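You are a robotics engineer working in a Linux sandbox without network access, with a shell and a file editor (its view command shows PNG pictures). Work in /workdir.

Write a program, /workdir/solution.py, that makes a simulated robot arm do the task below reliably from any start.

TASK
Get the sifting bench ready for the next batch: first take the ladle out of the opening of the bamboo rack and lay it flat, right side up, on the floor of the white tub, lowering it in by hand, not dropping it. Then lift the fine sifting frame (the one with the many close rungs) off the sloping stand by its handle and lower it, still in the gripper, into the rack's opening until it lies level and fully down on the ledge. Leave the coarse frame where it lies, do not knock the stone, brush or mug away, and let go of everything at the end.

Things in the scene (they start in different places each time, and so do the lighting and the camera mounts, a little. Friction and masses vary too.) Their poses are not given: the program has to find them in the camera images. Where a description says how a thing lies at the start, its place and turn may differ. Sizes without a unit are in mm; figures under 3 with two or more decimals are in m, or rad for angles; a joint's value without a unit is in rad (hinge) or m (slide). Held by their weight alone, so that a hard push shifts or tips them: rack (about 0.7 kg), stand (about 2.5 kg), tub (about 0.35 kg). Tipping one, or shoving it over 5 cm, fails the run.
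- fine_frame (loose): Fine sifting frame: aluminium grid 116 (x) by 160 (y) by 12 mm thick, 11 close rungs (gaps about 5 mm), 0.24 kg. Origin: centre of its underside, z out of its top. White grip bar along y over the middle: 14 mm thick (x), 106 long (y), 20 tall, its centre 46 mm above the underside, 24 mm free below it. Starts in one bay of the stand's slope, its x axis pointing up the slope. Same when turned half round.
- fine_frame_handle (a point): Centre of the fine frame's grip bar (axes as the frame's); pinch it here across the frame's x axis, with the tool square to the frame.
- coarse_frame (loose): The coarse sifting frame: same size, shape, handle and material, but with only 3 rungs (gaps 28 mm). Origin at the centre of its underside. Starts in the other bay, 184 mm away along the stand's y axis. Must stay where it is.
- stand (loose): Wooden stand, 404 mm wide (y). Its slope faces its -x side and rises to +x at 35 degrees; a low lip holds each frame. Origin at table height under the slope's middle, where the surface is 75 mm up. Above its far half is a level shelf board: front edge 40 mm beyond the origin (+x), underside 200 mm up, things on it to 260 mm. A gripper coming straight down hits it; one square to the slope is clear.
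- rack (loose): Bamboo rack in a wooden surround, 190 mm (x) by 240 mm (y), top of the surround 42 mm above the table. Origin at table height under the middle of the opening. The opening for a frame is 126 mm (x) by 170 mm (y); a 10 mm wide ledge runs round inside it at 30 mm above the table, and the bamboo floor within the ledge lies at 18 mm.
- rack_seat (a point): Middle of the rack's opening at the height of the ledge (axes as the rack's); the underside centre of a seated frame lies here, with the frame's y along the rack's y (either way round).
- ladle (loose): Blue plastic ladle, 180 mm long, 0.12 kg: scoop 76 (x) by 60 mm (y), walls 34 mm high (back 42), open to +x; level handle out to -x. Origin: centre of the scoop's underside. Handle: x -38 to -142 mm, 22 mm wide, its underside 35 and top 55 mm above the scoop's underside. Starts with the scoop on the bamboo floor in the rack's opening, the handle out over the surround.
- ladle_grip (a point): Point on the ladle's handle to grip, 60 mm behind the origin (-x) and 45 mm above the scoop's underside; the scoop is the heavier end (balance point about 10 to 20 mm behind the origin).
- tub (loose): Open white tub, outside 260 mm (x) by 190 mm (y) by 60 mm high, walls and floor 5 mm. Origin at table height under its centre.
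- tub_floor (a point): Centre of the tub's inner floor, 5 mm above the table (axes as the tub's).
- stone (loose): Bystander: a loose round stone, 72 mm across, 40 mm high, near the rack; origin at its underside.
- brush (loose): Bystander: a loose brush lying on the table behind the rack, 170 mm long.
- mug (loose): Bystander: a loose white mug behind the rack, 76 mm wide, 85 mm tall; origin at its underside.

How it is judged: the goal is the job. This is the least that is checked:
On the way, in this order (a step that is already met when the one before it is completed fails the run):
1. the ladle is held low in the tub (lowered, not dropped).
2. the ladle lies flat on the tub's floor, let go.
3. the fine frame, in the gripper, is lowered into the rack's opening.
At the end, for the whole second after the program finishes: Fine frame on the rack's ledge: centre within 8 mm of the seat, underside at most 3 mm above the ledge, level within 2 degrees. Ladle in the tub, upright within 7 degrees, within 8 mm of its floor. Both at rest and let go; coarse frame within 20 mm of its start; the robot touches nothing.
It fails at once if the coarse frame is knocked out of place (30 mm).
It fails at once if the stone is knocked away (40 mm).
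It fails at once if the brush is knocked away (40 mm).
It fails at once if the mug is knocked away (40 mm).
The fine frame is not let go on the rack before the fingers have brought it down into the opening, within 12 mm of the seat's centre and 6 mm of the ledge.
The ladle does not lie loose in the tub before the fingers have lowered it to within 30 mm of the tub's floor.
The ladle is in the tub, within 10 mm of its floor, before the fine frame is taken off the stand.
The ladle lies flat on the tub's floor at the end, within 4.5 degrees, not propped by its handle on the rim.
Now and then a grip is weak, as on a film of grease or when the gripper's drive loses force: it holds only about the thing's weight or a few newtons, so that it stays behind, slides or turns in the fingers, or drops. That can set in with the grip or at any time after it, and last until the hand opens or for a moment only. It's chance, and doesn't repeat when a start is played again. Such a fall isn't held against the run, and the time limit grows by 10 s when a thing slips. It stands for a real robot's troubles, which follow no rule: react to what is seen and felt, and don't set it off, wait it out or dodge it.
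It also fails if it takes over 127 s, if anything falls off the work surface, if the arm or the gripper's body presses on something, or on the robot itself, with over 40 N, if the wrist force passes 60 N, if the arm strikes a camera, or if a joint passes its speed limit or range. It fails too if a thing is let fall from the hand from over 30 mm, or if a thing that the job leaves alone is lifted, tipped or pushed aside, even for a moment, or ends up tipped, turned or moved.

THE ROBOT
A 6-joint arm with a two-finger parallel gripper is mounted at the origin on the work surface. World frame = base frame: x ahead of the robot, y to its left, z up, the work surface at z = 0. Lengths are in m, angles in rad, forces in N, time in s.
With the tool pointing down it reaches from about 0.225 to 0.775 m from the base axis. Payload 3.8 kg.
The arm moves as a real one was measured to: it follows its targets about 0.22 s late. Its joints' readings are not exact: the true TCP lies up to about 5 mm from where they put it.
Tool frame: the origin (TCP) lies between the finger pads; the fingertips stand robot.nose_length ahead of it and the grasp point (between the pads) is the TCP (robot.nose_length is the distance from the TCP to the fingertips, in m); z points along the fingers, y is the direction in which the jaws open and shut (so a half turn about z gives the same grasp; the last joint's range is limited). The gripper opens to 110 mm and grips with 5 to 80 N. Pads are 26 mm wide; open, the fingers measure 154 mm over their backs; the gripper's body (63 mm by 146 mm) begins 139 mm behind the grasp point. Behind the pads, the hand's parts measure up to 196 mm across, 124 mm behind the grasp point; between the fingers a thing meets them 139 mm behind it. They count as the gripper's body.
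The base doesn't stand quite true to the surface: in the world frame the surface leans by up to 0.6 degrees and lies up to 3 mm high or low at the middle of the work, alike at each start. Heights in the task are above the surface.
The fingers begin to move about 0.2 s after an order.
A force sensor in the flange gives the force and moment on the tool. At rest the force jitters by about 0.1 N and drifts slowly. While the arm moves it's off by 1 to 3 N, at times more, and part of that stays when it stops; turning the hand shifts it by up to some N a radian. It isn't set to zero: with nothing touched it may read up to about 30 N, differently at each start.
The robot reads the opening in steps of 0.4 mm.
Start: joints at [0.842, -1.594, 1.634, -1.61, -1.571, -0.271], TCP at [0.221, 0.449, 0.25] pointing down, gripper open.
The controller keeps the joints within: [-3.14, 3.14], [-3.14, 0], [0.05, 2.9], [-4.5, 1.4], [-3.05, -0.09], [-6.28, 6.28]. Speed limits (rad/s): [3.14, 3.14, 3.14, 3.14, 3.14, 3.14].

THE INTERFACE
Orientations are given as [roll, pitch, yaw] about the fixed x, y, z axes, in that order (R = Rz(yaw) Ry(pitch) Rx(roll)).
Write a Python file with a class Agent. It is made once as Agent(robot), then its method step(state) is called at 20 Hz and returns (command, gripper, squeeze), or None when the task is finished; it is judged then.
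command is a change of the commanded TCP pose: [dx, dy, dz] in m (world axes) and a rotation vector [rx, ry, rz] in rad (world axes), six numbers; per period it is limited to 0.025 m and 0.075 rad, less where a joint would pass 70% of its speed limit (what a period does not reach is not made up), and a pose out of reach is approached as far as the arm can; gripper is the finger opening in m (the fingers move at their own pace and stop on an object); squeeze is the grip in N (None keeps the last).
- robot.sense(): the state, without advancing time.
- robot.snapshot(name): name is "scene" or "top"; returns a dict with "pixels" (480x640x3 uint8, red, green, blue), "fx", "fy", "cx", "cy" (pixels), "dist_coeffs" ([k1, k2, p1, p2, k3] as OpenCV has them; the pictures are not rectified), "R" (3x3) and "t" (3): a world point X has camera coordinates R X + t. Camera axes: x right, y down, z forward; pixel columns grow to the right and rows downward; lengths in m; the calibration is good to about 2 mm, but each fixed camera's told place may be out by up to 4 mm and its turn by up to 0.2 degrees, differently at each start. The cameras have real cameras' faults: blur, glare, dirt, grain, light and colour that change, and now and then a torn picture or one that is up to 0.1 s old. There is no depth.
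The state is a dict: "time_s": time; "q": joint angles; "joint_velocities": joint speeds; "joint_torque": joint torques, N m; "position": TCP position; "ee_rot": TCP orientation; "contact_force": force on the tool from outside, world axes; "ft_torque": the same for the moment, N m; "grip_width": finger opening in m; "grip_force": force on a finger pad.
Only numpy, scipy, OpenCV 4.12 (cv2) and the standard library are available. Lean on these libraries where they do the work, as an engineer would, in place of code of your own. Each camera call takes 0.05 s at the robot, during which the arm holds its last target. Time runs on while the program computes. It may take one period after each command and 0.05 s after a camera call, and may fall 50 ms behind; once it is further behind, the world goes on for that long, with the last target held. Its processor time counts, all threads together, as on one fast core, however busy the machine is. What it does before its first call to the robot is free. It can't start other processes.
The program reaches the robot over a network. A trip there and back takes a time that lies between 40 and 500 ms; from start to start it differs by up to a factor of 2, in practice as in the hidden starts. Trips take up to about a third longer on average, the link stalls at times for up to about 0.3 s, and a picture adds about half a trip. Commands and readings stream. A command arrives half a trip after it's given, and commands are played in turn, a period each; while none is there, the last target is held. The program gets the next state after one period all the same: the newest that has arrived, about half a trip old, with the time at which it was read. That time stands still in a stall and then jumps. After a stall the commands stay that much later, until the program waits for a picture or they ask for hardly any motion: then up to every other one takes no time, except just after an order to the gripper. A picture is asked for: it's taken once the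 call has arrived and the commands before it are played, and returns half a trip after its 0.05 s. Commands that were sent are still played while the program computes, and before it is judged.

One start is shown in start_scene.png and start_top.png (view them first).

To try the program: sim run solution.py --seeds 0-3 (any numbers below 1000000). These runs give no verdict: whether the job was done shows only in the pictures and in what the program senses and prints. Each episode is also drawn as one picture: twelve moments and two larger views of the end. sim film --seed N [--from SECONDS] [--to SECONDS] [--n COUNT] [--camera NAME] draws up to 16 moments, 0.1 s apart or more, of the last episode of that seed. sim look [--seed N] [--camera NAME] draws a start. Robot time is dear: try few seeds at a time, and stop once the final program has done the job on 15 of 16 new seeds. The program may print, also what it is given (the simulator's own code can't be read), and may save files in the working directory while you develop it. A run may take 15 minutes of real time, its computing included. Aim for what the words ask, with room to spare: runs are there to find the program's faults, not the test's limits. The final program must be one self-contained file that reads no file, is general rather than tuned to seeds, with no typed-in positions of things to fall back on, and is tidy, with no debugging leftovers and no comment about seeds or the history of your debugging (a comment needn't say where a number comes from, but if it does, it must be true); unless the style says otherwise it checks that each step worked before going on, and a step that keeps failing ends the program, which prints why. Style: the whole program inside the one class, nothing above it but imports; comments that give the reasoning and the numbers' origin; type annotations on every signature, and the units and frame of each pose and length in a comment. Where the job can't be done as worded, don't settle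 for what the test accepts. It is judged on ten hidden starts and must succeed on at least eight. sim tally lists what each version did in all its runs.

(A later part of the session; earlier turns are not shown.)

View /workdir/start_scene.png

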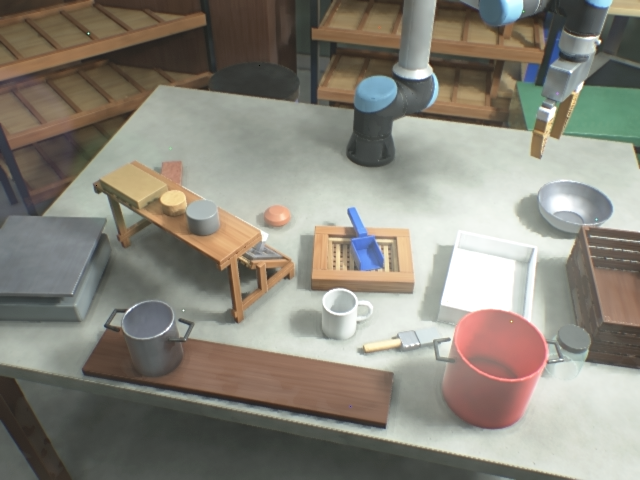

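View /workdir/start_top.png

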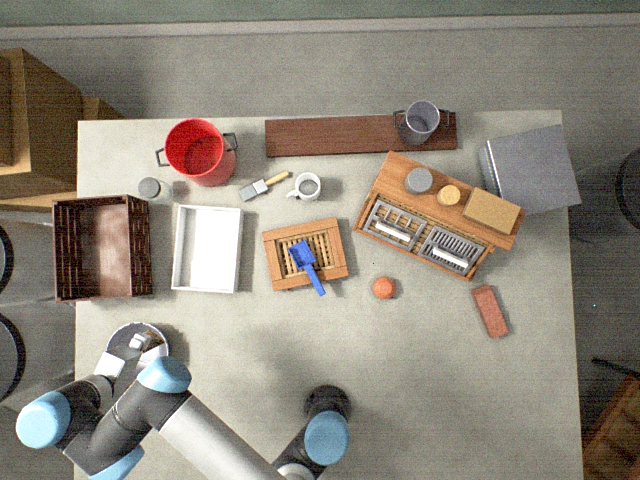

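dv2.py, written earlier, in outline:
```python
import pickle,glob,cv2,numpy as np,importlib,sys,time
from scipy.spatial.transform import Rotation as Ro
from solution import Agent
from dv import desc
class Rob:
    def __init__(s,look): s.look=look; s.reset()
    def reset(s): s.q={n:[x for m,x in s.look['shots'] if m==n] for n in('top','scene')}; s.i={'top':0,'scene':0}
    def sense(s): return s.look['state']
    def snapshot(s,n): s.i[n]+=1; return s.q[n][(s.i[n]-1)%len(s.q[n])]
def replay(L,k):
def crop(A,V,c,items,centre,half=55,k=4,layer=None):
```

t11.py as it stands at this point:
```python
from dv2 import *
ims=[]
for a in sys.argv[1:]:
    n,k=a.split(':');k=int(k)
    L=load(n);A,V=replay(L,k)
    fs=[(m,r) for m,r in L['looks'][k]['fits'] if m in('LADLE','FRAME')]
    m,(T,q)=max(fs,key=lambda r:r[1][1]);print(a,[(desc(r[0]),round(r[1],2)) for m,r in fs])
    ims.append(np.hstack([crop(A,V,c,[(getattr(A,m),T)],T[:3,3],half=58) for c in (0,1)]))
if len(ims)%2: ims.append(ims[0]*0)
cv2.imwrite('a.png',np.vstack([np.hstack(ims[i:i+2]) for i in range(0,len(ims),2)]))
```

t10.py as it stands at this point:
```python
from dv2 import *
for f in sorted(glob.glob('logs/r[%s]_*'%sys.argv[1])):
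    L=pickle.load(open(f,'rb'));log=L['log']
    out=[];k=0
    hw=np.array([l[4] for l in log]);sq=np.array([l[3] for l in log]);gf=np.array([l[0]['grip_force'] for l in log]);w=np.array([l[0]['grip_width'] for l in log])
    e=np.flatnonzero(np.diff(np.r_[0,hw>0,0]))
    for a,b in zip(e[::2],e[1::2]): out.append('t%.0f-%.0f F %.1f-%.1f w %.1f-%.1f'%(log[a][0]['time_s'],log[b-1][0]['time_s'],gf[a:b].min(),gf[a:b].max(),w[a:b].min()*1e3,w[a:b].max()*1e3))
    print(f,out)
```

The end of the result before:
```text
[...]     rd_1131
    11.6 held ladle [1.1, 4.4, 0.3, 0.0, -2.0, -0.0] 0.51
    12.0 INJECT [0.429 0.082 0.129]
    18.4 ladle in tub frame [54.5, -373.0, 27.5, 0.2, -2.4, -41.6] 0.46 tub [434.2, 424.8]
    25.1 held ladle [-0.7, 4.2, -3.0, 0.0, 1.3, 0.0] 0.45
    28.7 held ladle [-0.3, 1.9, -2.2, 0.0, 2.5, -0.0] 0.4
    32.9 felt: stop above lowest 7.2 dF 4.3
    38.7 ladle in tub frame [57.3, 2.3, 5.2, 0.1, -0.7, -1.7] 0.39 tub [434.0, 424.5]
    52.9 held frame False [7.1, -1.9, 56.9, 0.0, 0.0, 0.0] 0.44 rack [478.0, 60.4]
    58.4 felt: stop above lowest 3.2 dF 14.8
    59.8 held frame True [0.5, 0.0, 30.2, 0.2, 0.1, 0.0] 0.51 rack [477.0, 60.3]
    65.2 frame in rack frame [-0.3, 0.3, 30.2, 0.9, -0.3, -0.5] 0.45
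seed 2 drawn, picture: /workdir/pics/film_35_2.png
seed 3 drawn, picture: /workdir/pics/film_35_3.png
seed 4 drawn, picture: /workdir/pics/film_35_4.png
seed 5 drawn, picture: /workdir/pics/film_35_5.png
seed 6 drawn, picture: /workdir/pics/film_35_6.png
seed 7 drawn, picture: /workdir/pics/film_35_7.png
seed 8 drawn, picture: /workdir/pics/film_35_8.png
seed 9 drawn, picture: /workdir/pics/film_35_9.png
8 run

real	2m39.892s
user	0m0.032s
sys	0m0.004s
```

```bash
cd /workdir; sim tally | tail -2; cat > t16.py <<'E'
from dv2 import *
for a in sys.argv[1:]:
    n,t0,t1=a.split(':');L=load(n);print(n);f0=None
    for i,(s,c,o,q,h) in enumerate(L['log']):
        if float(t0)<s['time_s']<float(t1):
            if f0 is None:f0=s['contact_force'];m0=s['ft_torque']
            if i%4==0:print('%.2f'%s['time_s'],(s['position']*1000).round(0),(s['contact_force']-f0).round(1),(s['ft_torque']-m0).round(2),'w %.1f F %.1f'%(s['grip_width']*1e3,s['grip_force']),o,q,h)
E
python3 t16.py rd_1192:8:11.5 rd_657:48:52.5 rd_2915:23.5:27.5 rd_2915:36:39;  sim film --seed 3 --from 20 --to 62 --n 16; sim film --seed 5 --from 28 --to 56 --n 16
```

```text
version 6, dev.py: 8 runs, on seeds 2-9; peak wrist force 20 N, highest fall 89 mm, largest shift of a thing to be left alone 2 mm
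The program as it stands hasn't run.
rd_1192
8.17 [419. 125.  73.] [ 0.2 -0.3  0.5] [-0.02  0.    0.01] w 54.1 F 0.0 0.054 20.0 0.0
8.32 [419. 125.  71.] [0.4 0.3 0.6] [ 0.01 -0.03  0.01] w 54.1 F 0.0 0.0 8.0 0.0
8.54 [419. 125.  71.] [0.6 0.4 0.7] [ 0.01 -0.02 -0.01] w 54.1 F 0.0 0.0 8.0 0.0
8.76 [419. 125.  71.] [0.4 0.6 0.9] [ 0.02 -0.03 -0.02] w 54.1 F 0.0 0.0 8.0 0.0
8.95 [419. 125.  71.] [0.3 0.8 0.9] [ 0.    0.01 -0.02] w 21.2 F 8.0 0.0 8.0 0.0
9.13 [419. 125.  71.] [0.2 0.4 0.6] [-0.02  0.01 -0.02] w 21.5 F 6.4 0.0 20.0 0.022
9.36 [419. 125.  71.] [0.3 0.2 0.7] [-0.01 -0.   -0.01] w 21.5 F 6.2 0.0 20.0 0.022
9.54 [419. 125.  71.] [0.5 0.4 0.5] [-0.02 -0.03 -0.04] w 21.5 F 6.2 0.0 20.0 0.022
9.75 [419. 125.  74.] [ 0.6 -0.6 -0.8] [-0.05 -0.05  0.01] w 21.5 F 6.2 0.0 20.0 0.022
9.96 [419. 125.  85.] [ 0.   0.3 -0.4] [-0.01 -0.03 -0.  ] w 20.4 F 6.2 0.0 20.0 0.022
11.25 [419. 125.  91.] [ 0.  -0.2  0.4] [-0.04 -0.09  0.  ] w 0.4 F 0.1 0.05 20.0 0.0
11.45 [419. 125.  91.] [ 0.1 -0.4  0.4] [-0.04 -0.09  0.  ] w 0.4 F 0.1 0.05 20.0 0.0
rd_657
48.13 [499. 408.  64.] [ 0.  -0.   0.2] [ 0.01 -0.01  0.  ] w 54.1 F 0.1 0.0 8.0 0.0
48.37 [499. 408.  64.] [-0.   0.  -0.1] [0.04 0.01 0.01] w 34.0 F 0.0 0.0 8.0 0.0
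48.57 [499. 408.  63.] [ 0.2 -0.6 -0.3] [-0.02 -0.03  0.02] w 21.2 F 6.1 0.0 8.0 0.0
48.67 [499. 408.  64.] [ 0.4 -0.5 -0.5] [-0.05 -0.04  0.03] w 21.5 F 4.0 0.0 20.0 0.022
48.98 [499. 408.  63.] [ 0.1 -0.6 -0.4] [-0.05 -0.03  0.03] w 21.5 F 4.0 0.0 20.0 0.022
49.17 [499. 408.  64.] [ 0.4 -0.5 -0.7] [-0.04 -0.05  0.03] w 21.5 F 4.0 0.0 20.0 0.022
49.36 [499. 407.  66.] [ 0.1 -0.6 -1.7] [-0.07 -0.04  0.03] w 21.5 F 4.0 0.0 20.0 0.022
50.92 [499. 408.  84.] [-0.5 -0.8 -0.6] [-0.03  0.01  0.04] w 0.4 F 0.0 0.05 20.0 0.0
51.12 [499. 408.  84.] [-0.4 -0.8 -0.6] [-0.02  0.01  0.05] w 0.4 F 0.0 0.05 20.0 0.0
51.31 [499. 408.  83.] [-0.4 -0.9 -0.8] [-0.03 -0.    0.04] w 0.4 F 0.0 0.05 20.0 0.0
51.53 [499. 408.  84.] [-0.4 -0.7 -0.6] [-0.    0.    0.03] w 7.2 F 0.0 0.05 20.0 0.0
51.73 [499. 408.  83.] [-0.4 -0.6 -0.7] [-0.02  0.01  0.05] w 48.8 F 0.0 0.05 20.0 0.0
51.93 [499. 408.  84.] [-0.5 -0.8 -0.7] [-0.    0.01  0.04] w 49.9 F 0.0 0.05 20.0 0.0
52.11 [499. 408.  83.] [-0.4 -0.6 -0.7] [-0.02  0.    0.04] w 49.9 F 0.0 0.05 20.0 0.0
52.31 [499. 407.  85.] [ 0.3 -0.1 -2.8] [-0.02 -0.07  0.01] w 49.9 F 0.0 0.05 20.0 0.0
52.43 [499. 407.  93.] [ 0.8 -0.  -2.3] [-0.05 -0.08  0.01] w 49.9 F 0.0 0.05 20.0 0.0
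rd_2915
23.66 [349. 271.  41.] [ 0.5 -0.5  1.2] [-0.06  0.06 -0.  ] w 52.2 F 0.6 0.052000000000000005 20.0 0.0
23.87 [349. 271.  37.] [-0.4 -0.7  1.8] [-0.09  0.08 -0.  ] w 52.2 F 0.7 0.0 8.0 0.0
24.06 [349. 271.  37.] [-0.5 -0.8  2. ] [-0.12  0.1  -0.  ] w 52.2 F 0.8 0.0 8.0 0.0
24.23 [349. 271.  37.] [-0.5 -0.7  2. ] [-0.11  0.1  -0.  ] w 52.2 F 0.8 0.0 8.0 0.0
24.43 [349. 271.  37.] [-1.7 -1.6  2.4] [-0.49  0.47 -0.02] w 50.3 F 1.7 0.0 8.0 0.0
24.66 [349. 271.  37.] [0.4 0.2 0.4] [ 0.24 -0.26  0.02] w 33.6 F 8.0 0.0 8.0 0.0
24.85 [349. 271.  37.] [0.6 0.1 0.4] [ 0.22 -0.27  0.02] w 33.6 F 8.0 0.0 8.0 0.0
25.01 [349. 271.  37.] [0.6 0.1 0.4] [ 0.23 -0.26  0.02] w 33.6 F 8.0 0.0 8.0 0.0
25.23 [349. 271.  37.] [0.7 0.3 0.2] [ 0.23 -0.27  0.03] w 33.6 F 8.0 0.0 8.0 0.0
25.43 [349. 271.  37.] [0.6 0.1 0.3] [ 0.23 -0.27  0.02] w 33.6 F 8.0 0.0 8.0 0.0
25.68 [349. 271.  37.] [0.8 0.1 0.3] [ 0.23 -0.28  0.02] w 33.6 F 8.0 0.0 8.0 0.0
25.86 [349. 271.  37.] [0.8 0.1 0.3] [ 0.22 -0.27  0.02] w 33.6 F 8.0 0.0 8.0 0.0
26.06 [349. 271.  37.] [ 0.7 -0.1  0. ] [ 0.24 -0.26  0.02] w 33.6 F 8.0 0.0 8.0 0.0
26.27 [349. 271.  37.] [0.6 0.3 0.2] [ 0.23 -0.26  0.02] w 33.6 F 8.0 0.0 8.0 0.0
26.47 [349. 271.  37.] [0.6 0.3 0.4] [ 0.24 -0.27  0.02] w 33.6 F 8.0 0.0 8.0 0.0
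26.64 [349. 271.  37.] [0.6 0.3 0.2] [ 0.22 -0.27  0.03] w 33.6 F 8.0 0.0 8.0 0.0
26.87 [349. 271.  37.] [0.7 0.1 0.2] [ 0.22 -0.26  0.03] w 33.6 F 8.0 0.0 8.0 0.0
26.99 [349. 271.  37.] [0.8 0.1 0.3] [ 0.23 -0.28  0.03] w 33.6 F 8.0 0.05 8.0 0.0
27.27 [349. 271.  37.] [0.7 0.  0.4] [ 0.22 -0.27  0.02] w 33.6 F 8.0 0.05 8.0 0.0
27.48 [349. 271.  37.] [0.6 0.2 0.3] [ 0.23 -0.28  0.02] w 33.6 F 8.0 0.05 8.0 0.0
rd_2915
36.01 [354. 279.  92.] [0. 0. 0.] [0. 0. 0.] w 38.2 F 0.0 0.038 8.0 0.0
36.23 [355. 279.  68.] [-0.1 -0.   0. ] [ 0.   -0.   -0.01] w 38.2 F 0.0 0.038 8.0 0.0
36.42 [355. 279.  49.] [-0.1 -0.5  0. ] [ 0.01 -0.    0.  ] w 38.2 F 0.0 0.038 8.0 0.0
36.58 [355. 279.  42.] [ 0.  -2.   1.2] [-0.32 -0.01 -0.01] w 38.2 F 0.7 0.038 8.0 0.0
36.83 [355. 278.  39.] [-0.5 -2.   1.5] [-0.38 -0.01 -0.04] w 37.8 F 0.9 0.0 8.0 0.0
36.95 [355. 278.  39.] [-0.3 -2.2  1.5] [-0.41 -0.   -0.04] w 37.8 F 1.0 0.0 8.0 0.0
37.23 [355. 278.  38.] [-0.1 -2.1  1.8] [-0.42 -0.01 -0.03] w 37.8 F 1.1 0.0 8.0 0.0
37.42 [355. 279.  38.] [ 1.1 -0.3  0.6] [ 0.09 -0.24  0.02] w 19.3 F 8.0 0.0 8.0 0.0
37.63 [354. 279.  38.] [ 0.  -0.8 -0. ] [-0.05  0.07 -0.02] w 19.7 F 3.4 0.0 20.0 0.02
37.78 [354. 279.  38.] [ 0.2 -0.7  0.1] [-0.06  0.08 -0.01] w 19.7 F 3.2 0.0 20.0 0.02
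38.03 [354. 279.  38.] [ 0.1 -0.8 -0.1] [-0.05  0.06 -0.03] w 19.7 F 3.2 0.0 20.0 0.02
38.18 [354. 279.  40.] [-0.1 -1.  -1.6] [-0.03  0.   -0.02] w 19.7 F 3.2 0.0 20.0 0.02
38.42 [355. 279.  58.] [-0.1 -0.9 -2.1] [-0.02 -0.03 -0.  ] w 18.1 F 3.1 0.0 20.0 0.02
38.63 [355. 279.  87.] [-0.  -1.3 -0.8] [-0.01  0.   -0.01] w 0.4 F 0.0 0.05 20.0 0.0
38.83 [355. 279. 127.] [ 0.2 -0.8 -1.4] [-0.02 -0.01 -0.01] w 0.4 F 0.0 0.05 20.0 0.0
picture: /workdir/pics/part_0_3.png
picture: /workdir/pics/part_1_5.png
```

View /workdir/pics/part_0_3.png

View /workdir/pics/part_1_5.png

```bash
cd /workdir; python3 t11.py rd_2915:2 rd_2915:3 rd_2915:4 rd_1013:2 | cut -c1-200; python3 t10.py cd
```

View /workdir/a.png

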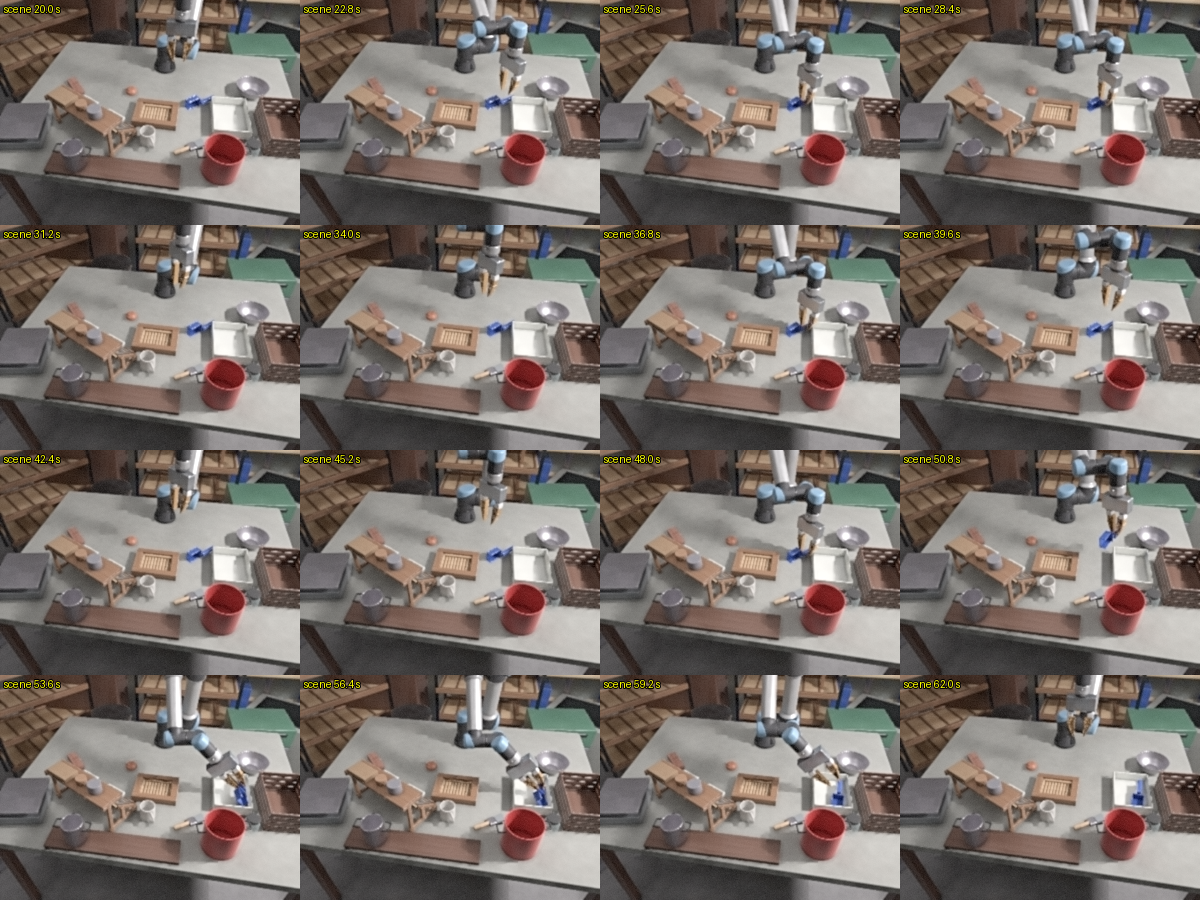

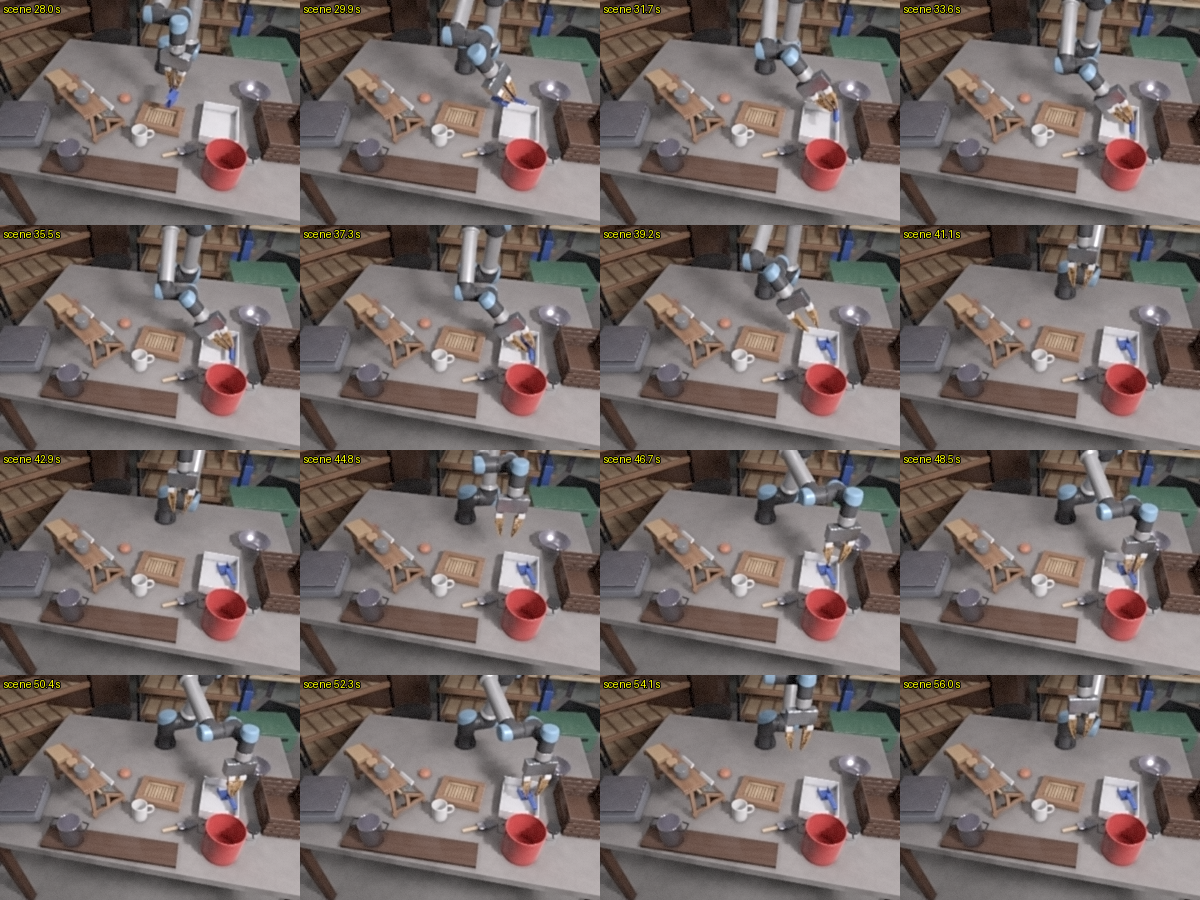

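```text
rd_2915:2 [([381.6, 204.4, 16.0, -0.4, -12.6, -57.6], 0.24), ([399.2, 199.2, 38.5, 91.4, -11.3, -73.0], 0.07), ([357.5, 193.2, 29.9, -90.2, -0.9, -49.0], 0.43), ([377.4, 208.1, 48.0, -179.8, 15.6, -58
rd_2915:3 [([398.4, 216.8, 22.5, 0.0, -14.0, -50.9], 0.22), ([397.9, 228.6, 31.4, 90.3, -14.9, -53.6], -0.06), ([371.8, 202.2, 31.1, -90.1, -0.6, -42.2], 0.45), ([401.0, 209.8, 42.9, 179.8, 29.2, -53.
rd_2915:4 [([402.3, 215.9, 20.2, -0.2, -14.9, -49.9], 0.23), ([411.2, 217.9, 34.5, 90.8, -2.6, -66.5], 0.04), ([379.3, 199.9, 31.5, -90.1, -0.7, -41.6], 0.45), ([399.6, 215.4, 53.8, 179.8, 11.9, -52.1
rd_1013:2 [([541.1, 287.1, 10.8, -0.5, -9.4, 5.3], 0.31), ([538.2, 290.1, 32.3, 89.0, 6.3, -14.3], 0.1), ([537.9, 252.9, 31.1, -89.6, 1.5, 10.2], 0.34), ([546.0, 286.2, 37.0, -178.2, 27.5, 6.3], 0.19)
logs/rc_1013.pkl ['t10-15 F 0.0-20.0 w 20.4-26.1']
logs/rc_1131.pkl ['t10-19 F 6.8-19.8 w 20.8-21.5', 't31-36 F 0.0-20.0 w 12.1-18.1', 't47-67 F 6.8-19.9 w 12.5-14.0']
logs/rc_1192.pkl ['t9-19 F 7.9-21.4 w 20.4-21.2', 't31-33 F 0.0-8.0 w 13.2-14.4', 't44-45 F 8.0-10.4 w 10.6-13.2', 't56-68 F 7.0-20.0 w 12.1-13.2']
logs/rc_1299.pkl ['t10-13 F 0.0-19.4 w 20.8-22.3', 't23-34 F 7.7-19.5 w 20.8-21.5', 't47-61 F 7.0-20.0 w 12.1-13.2']
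logs/rc_1442.pkl ['t9-20 F 7.0-20.0 w 20.4-21.2', 't33-36 F 0.0-21.5 w 7.9-18.1', 't48-50 F 8.0-20.9 w 7.2-12.5', 't61-74 F 8.0-20.0 w 12.1-13.2']
logs/rc_2915.pkl ['t10-20 F 1.7-20.0 w 20.0-21.9', 't32-46 F 7.0-20.0 w 12.1-13.2']
logs/rc_657.pkl ['t10-15 F 0.0-20.0 w 20.0-26.1']
logs/rc_9107.pkl ['t9-20 F 8.0-20.4 w 20.4-21.2', 't31-34 F 0.0-20.0 w 11.3-18.1']
logs/rd_1013.pkl ['t10-15 F 0.0-20.1 w 20.0-26.1']
logs/rd_1131.pkl ['t10-13 F 0.0-19.8 w 17.0-26.1', 't23-33 F 7.6-19.1 w 21.2-22.7', 't45-59 F 7.0-20.0 w 12.1-13.2']
logs/rd_1192.pkl ['t9-10 F 6.2-6.7 w 20.4-21.5', 't21-31 F 8.0-20.1 w 20.0-21.2', 't43-47 F 0.0-20.0 w 12.1-14.0', 't58-70 F 7.9-20.0 w 12.5-13.6']
logs/rd_1299.pkl ['t10-14 F 0.0-19.4 w 20.8-24.6', 't27-38 F 7.7-19.6 w 20.8-21.5', 't50-64 F 8.0-20.0 w 12.1-13.2']
logs/rd_1442.pkl ['t9-21 F 7.9-20.0 w 20.4-21.2', 't32-37 F 0.0-21.5 w 9.4-18.1', 't49-62 F 8.0-20.0 w 12.1-13.2']
logs/rd_2915.pkl ['t10-14 F 0.0-21.5 w 18.9-21.9', 't38-38 F 3.1-4.4 w 18.1-19.7', 't49-57 F 7.9-19.3 w 20.0-21.9']
logs/rd_657.pkl ['t10-15 F 0.0-21.4 w 20.0-26.1', 't26-37 F 6.1-19.5 w 18.9-19.7', 't49-49 F 4.0-4.3 w 21.2-21.5', 't63-77 F 8.0-20.1 w 20.0-21.2', 't90-104 F 7.0-21.4 w 12.1-13.2']
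logs/rd_9107.pkl ['t9-19 F 8.0-20.5 w 20.4-21.2', 't31-33 F 0.0-20.0 w 12.1-18.1', 't45-58 F 8.0-20.0 w 12.1-13.2']
```

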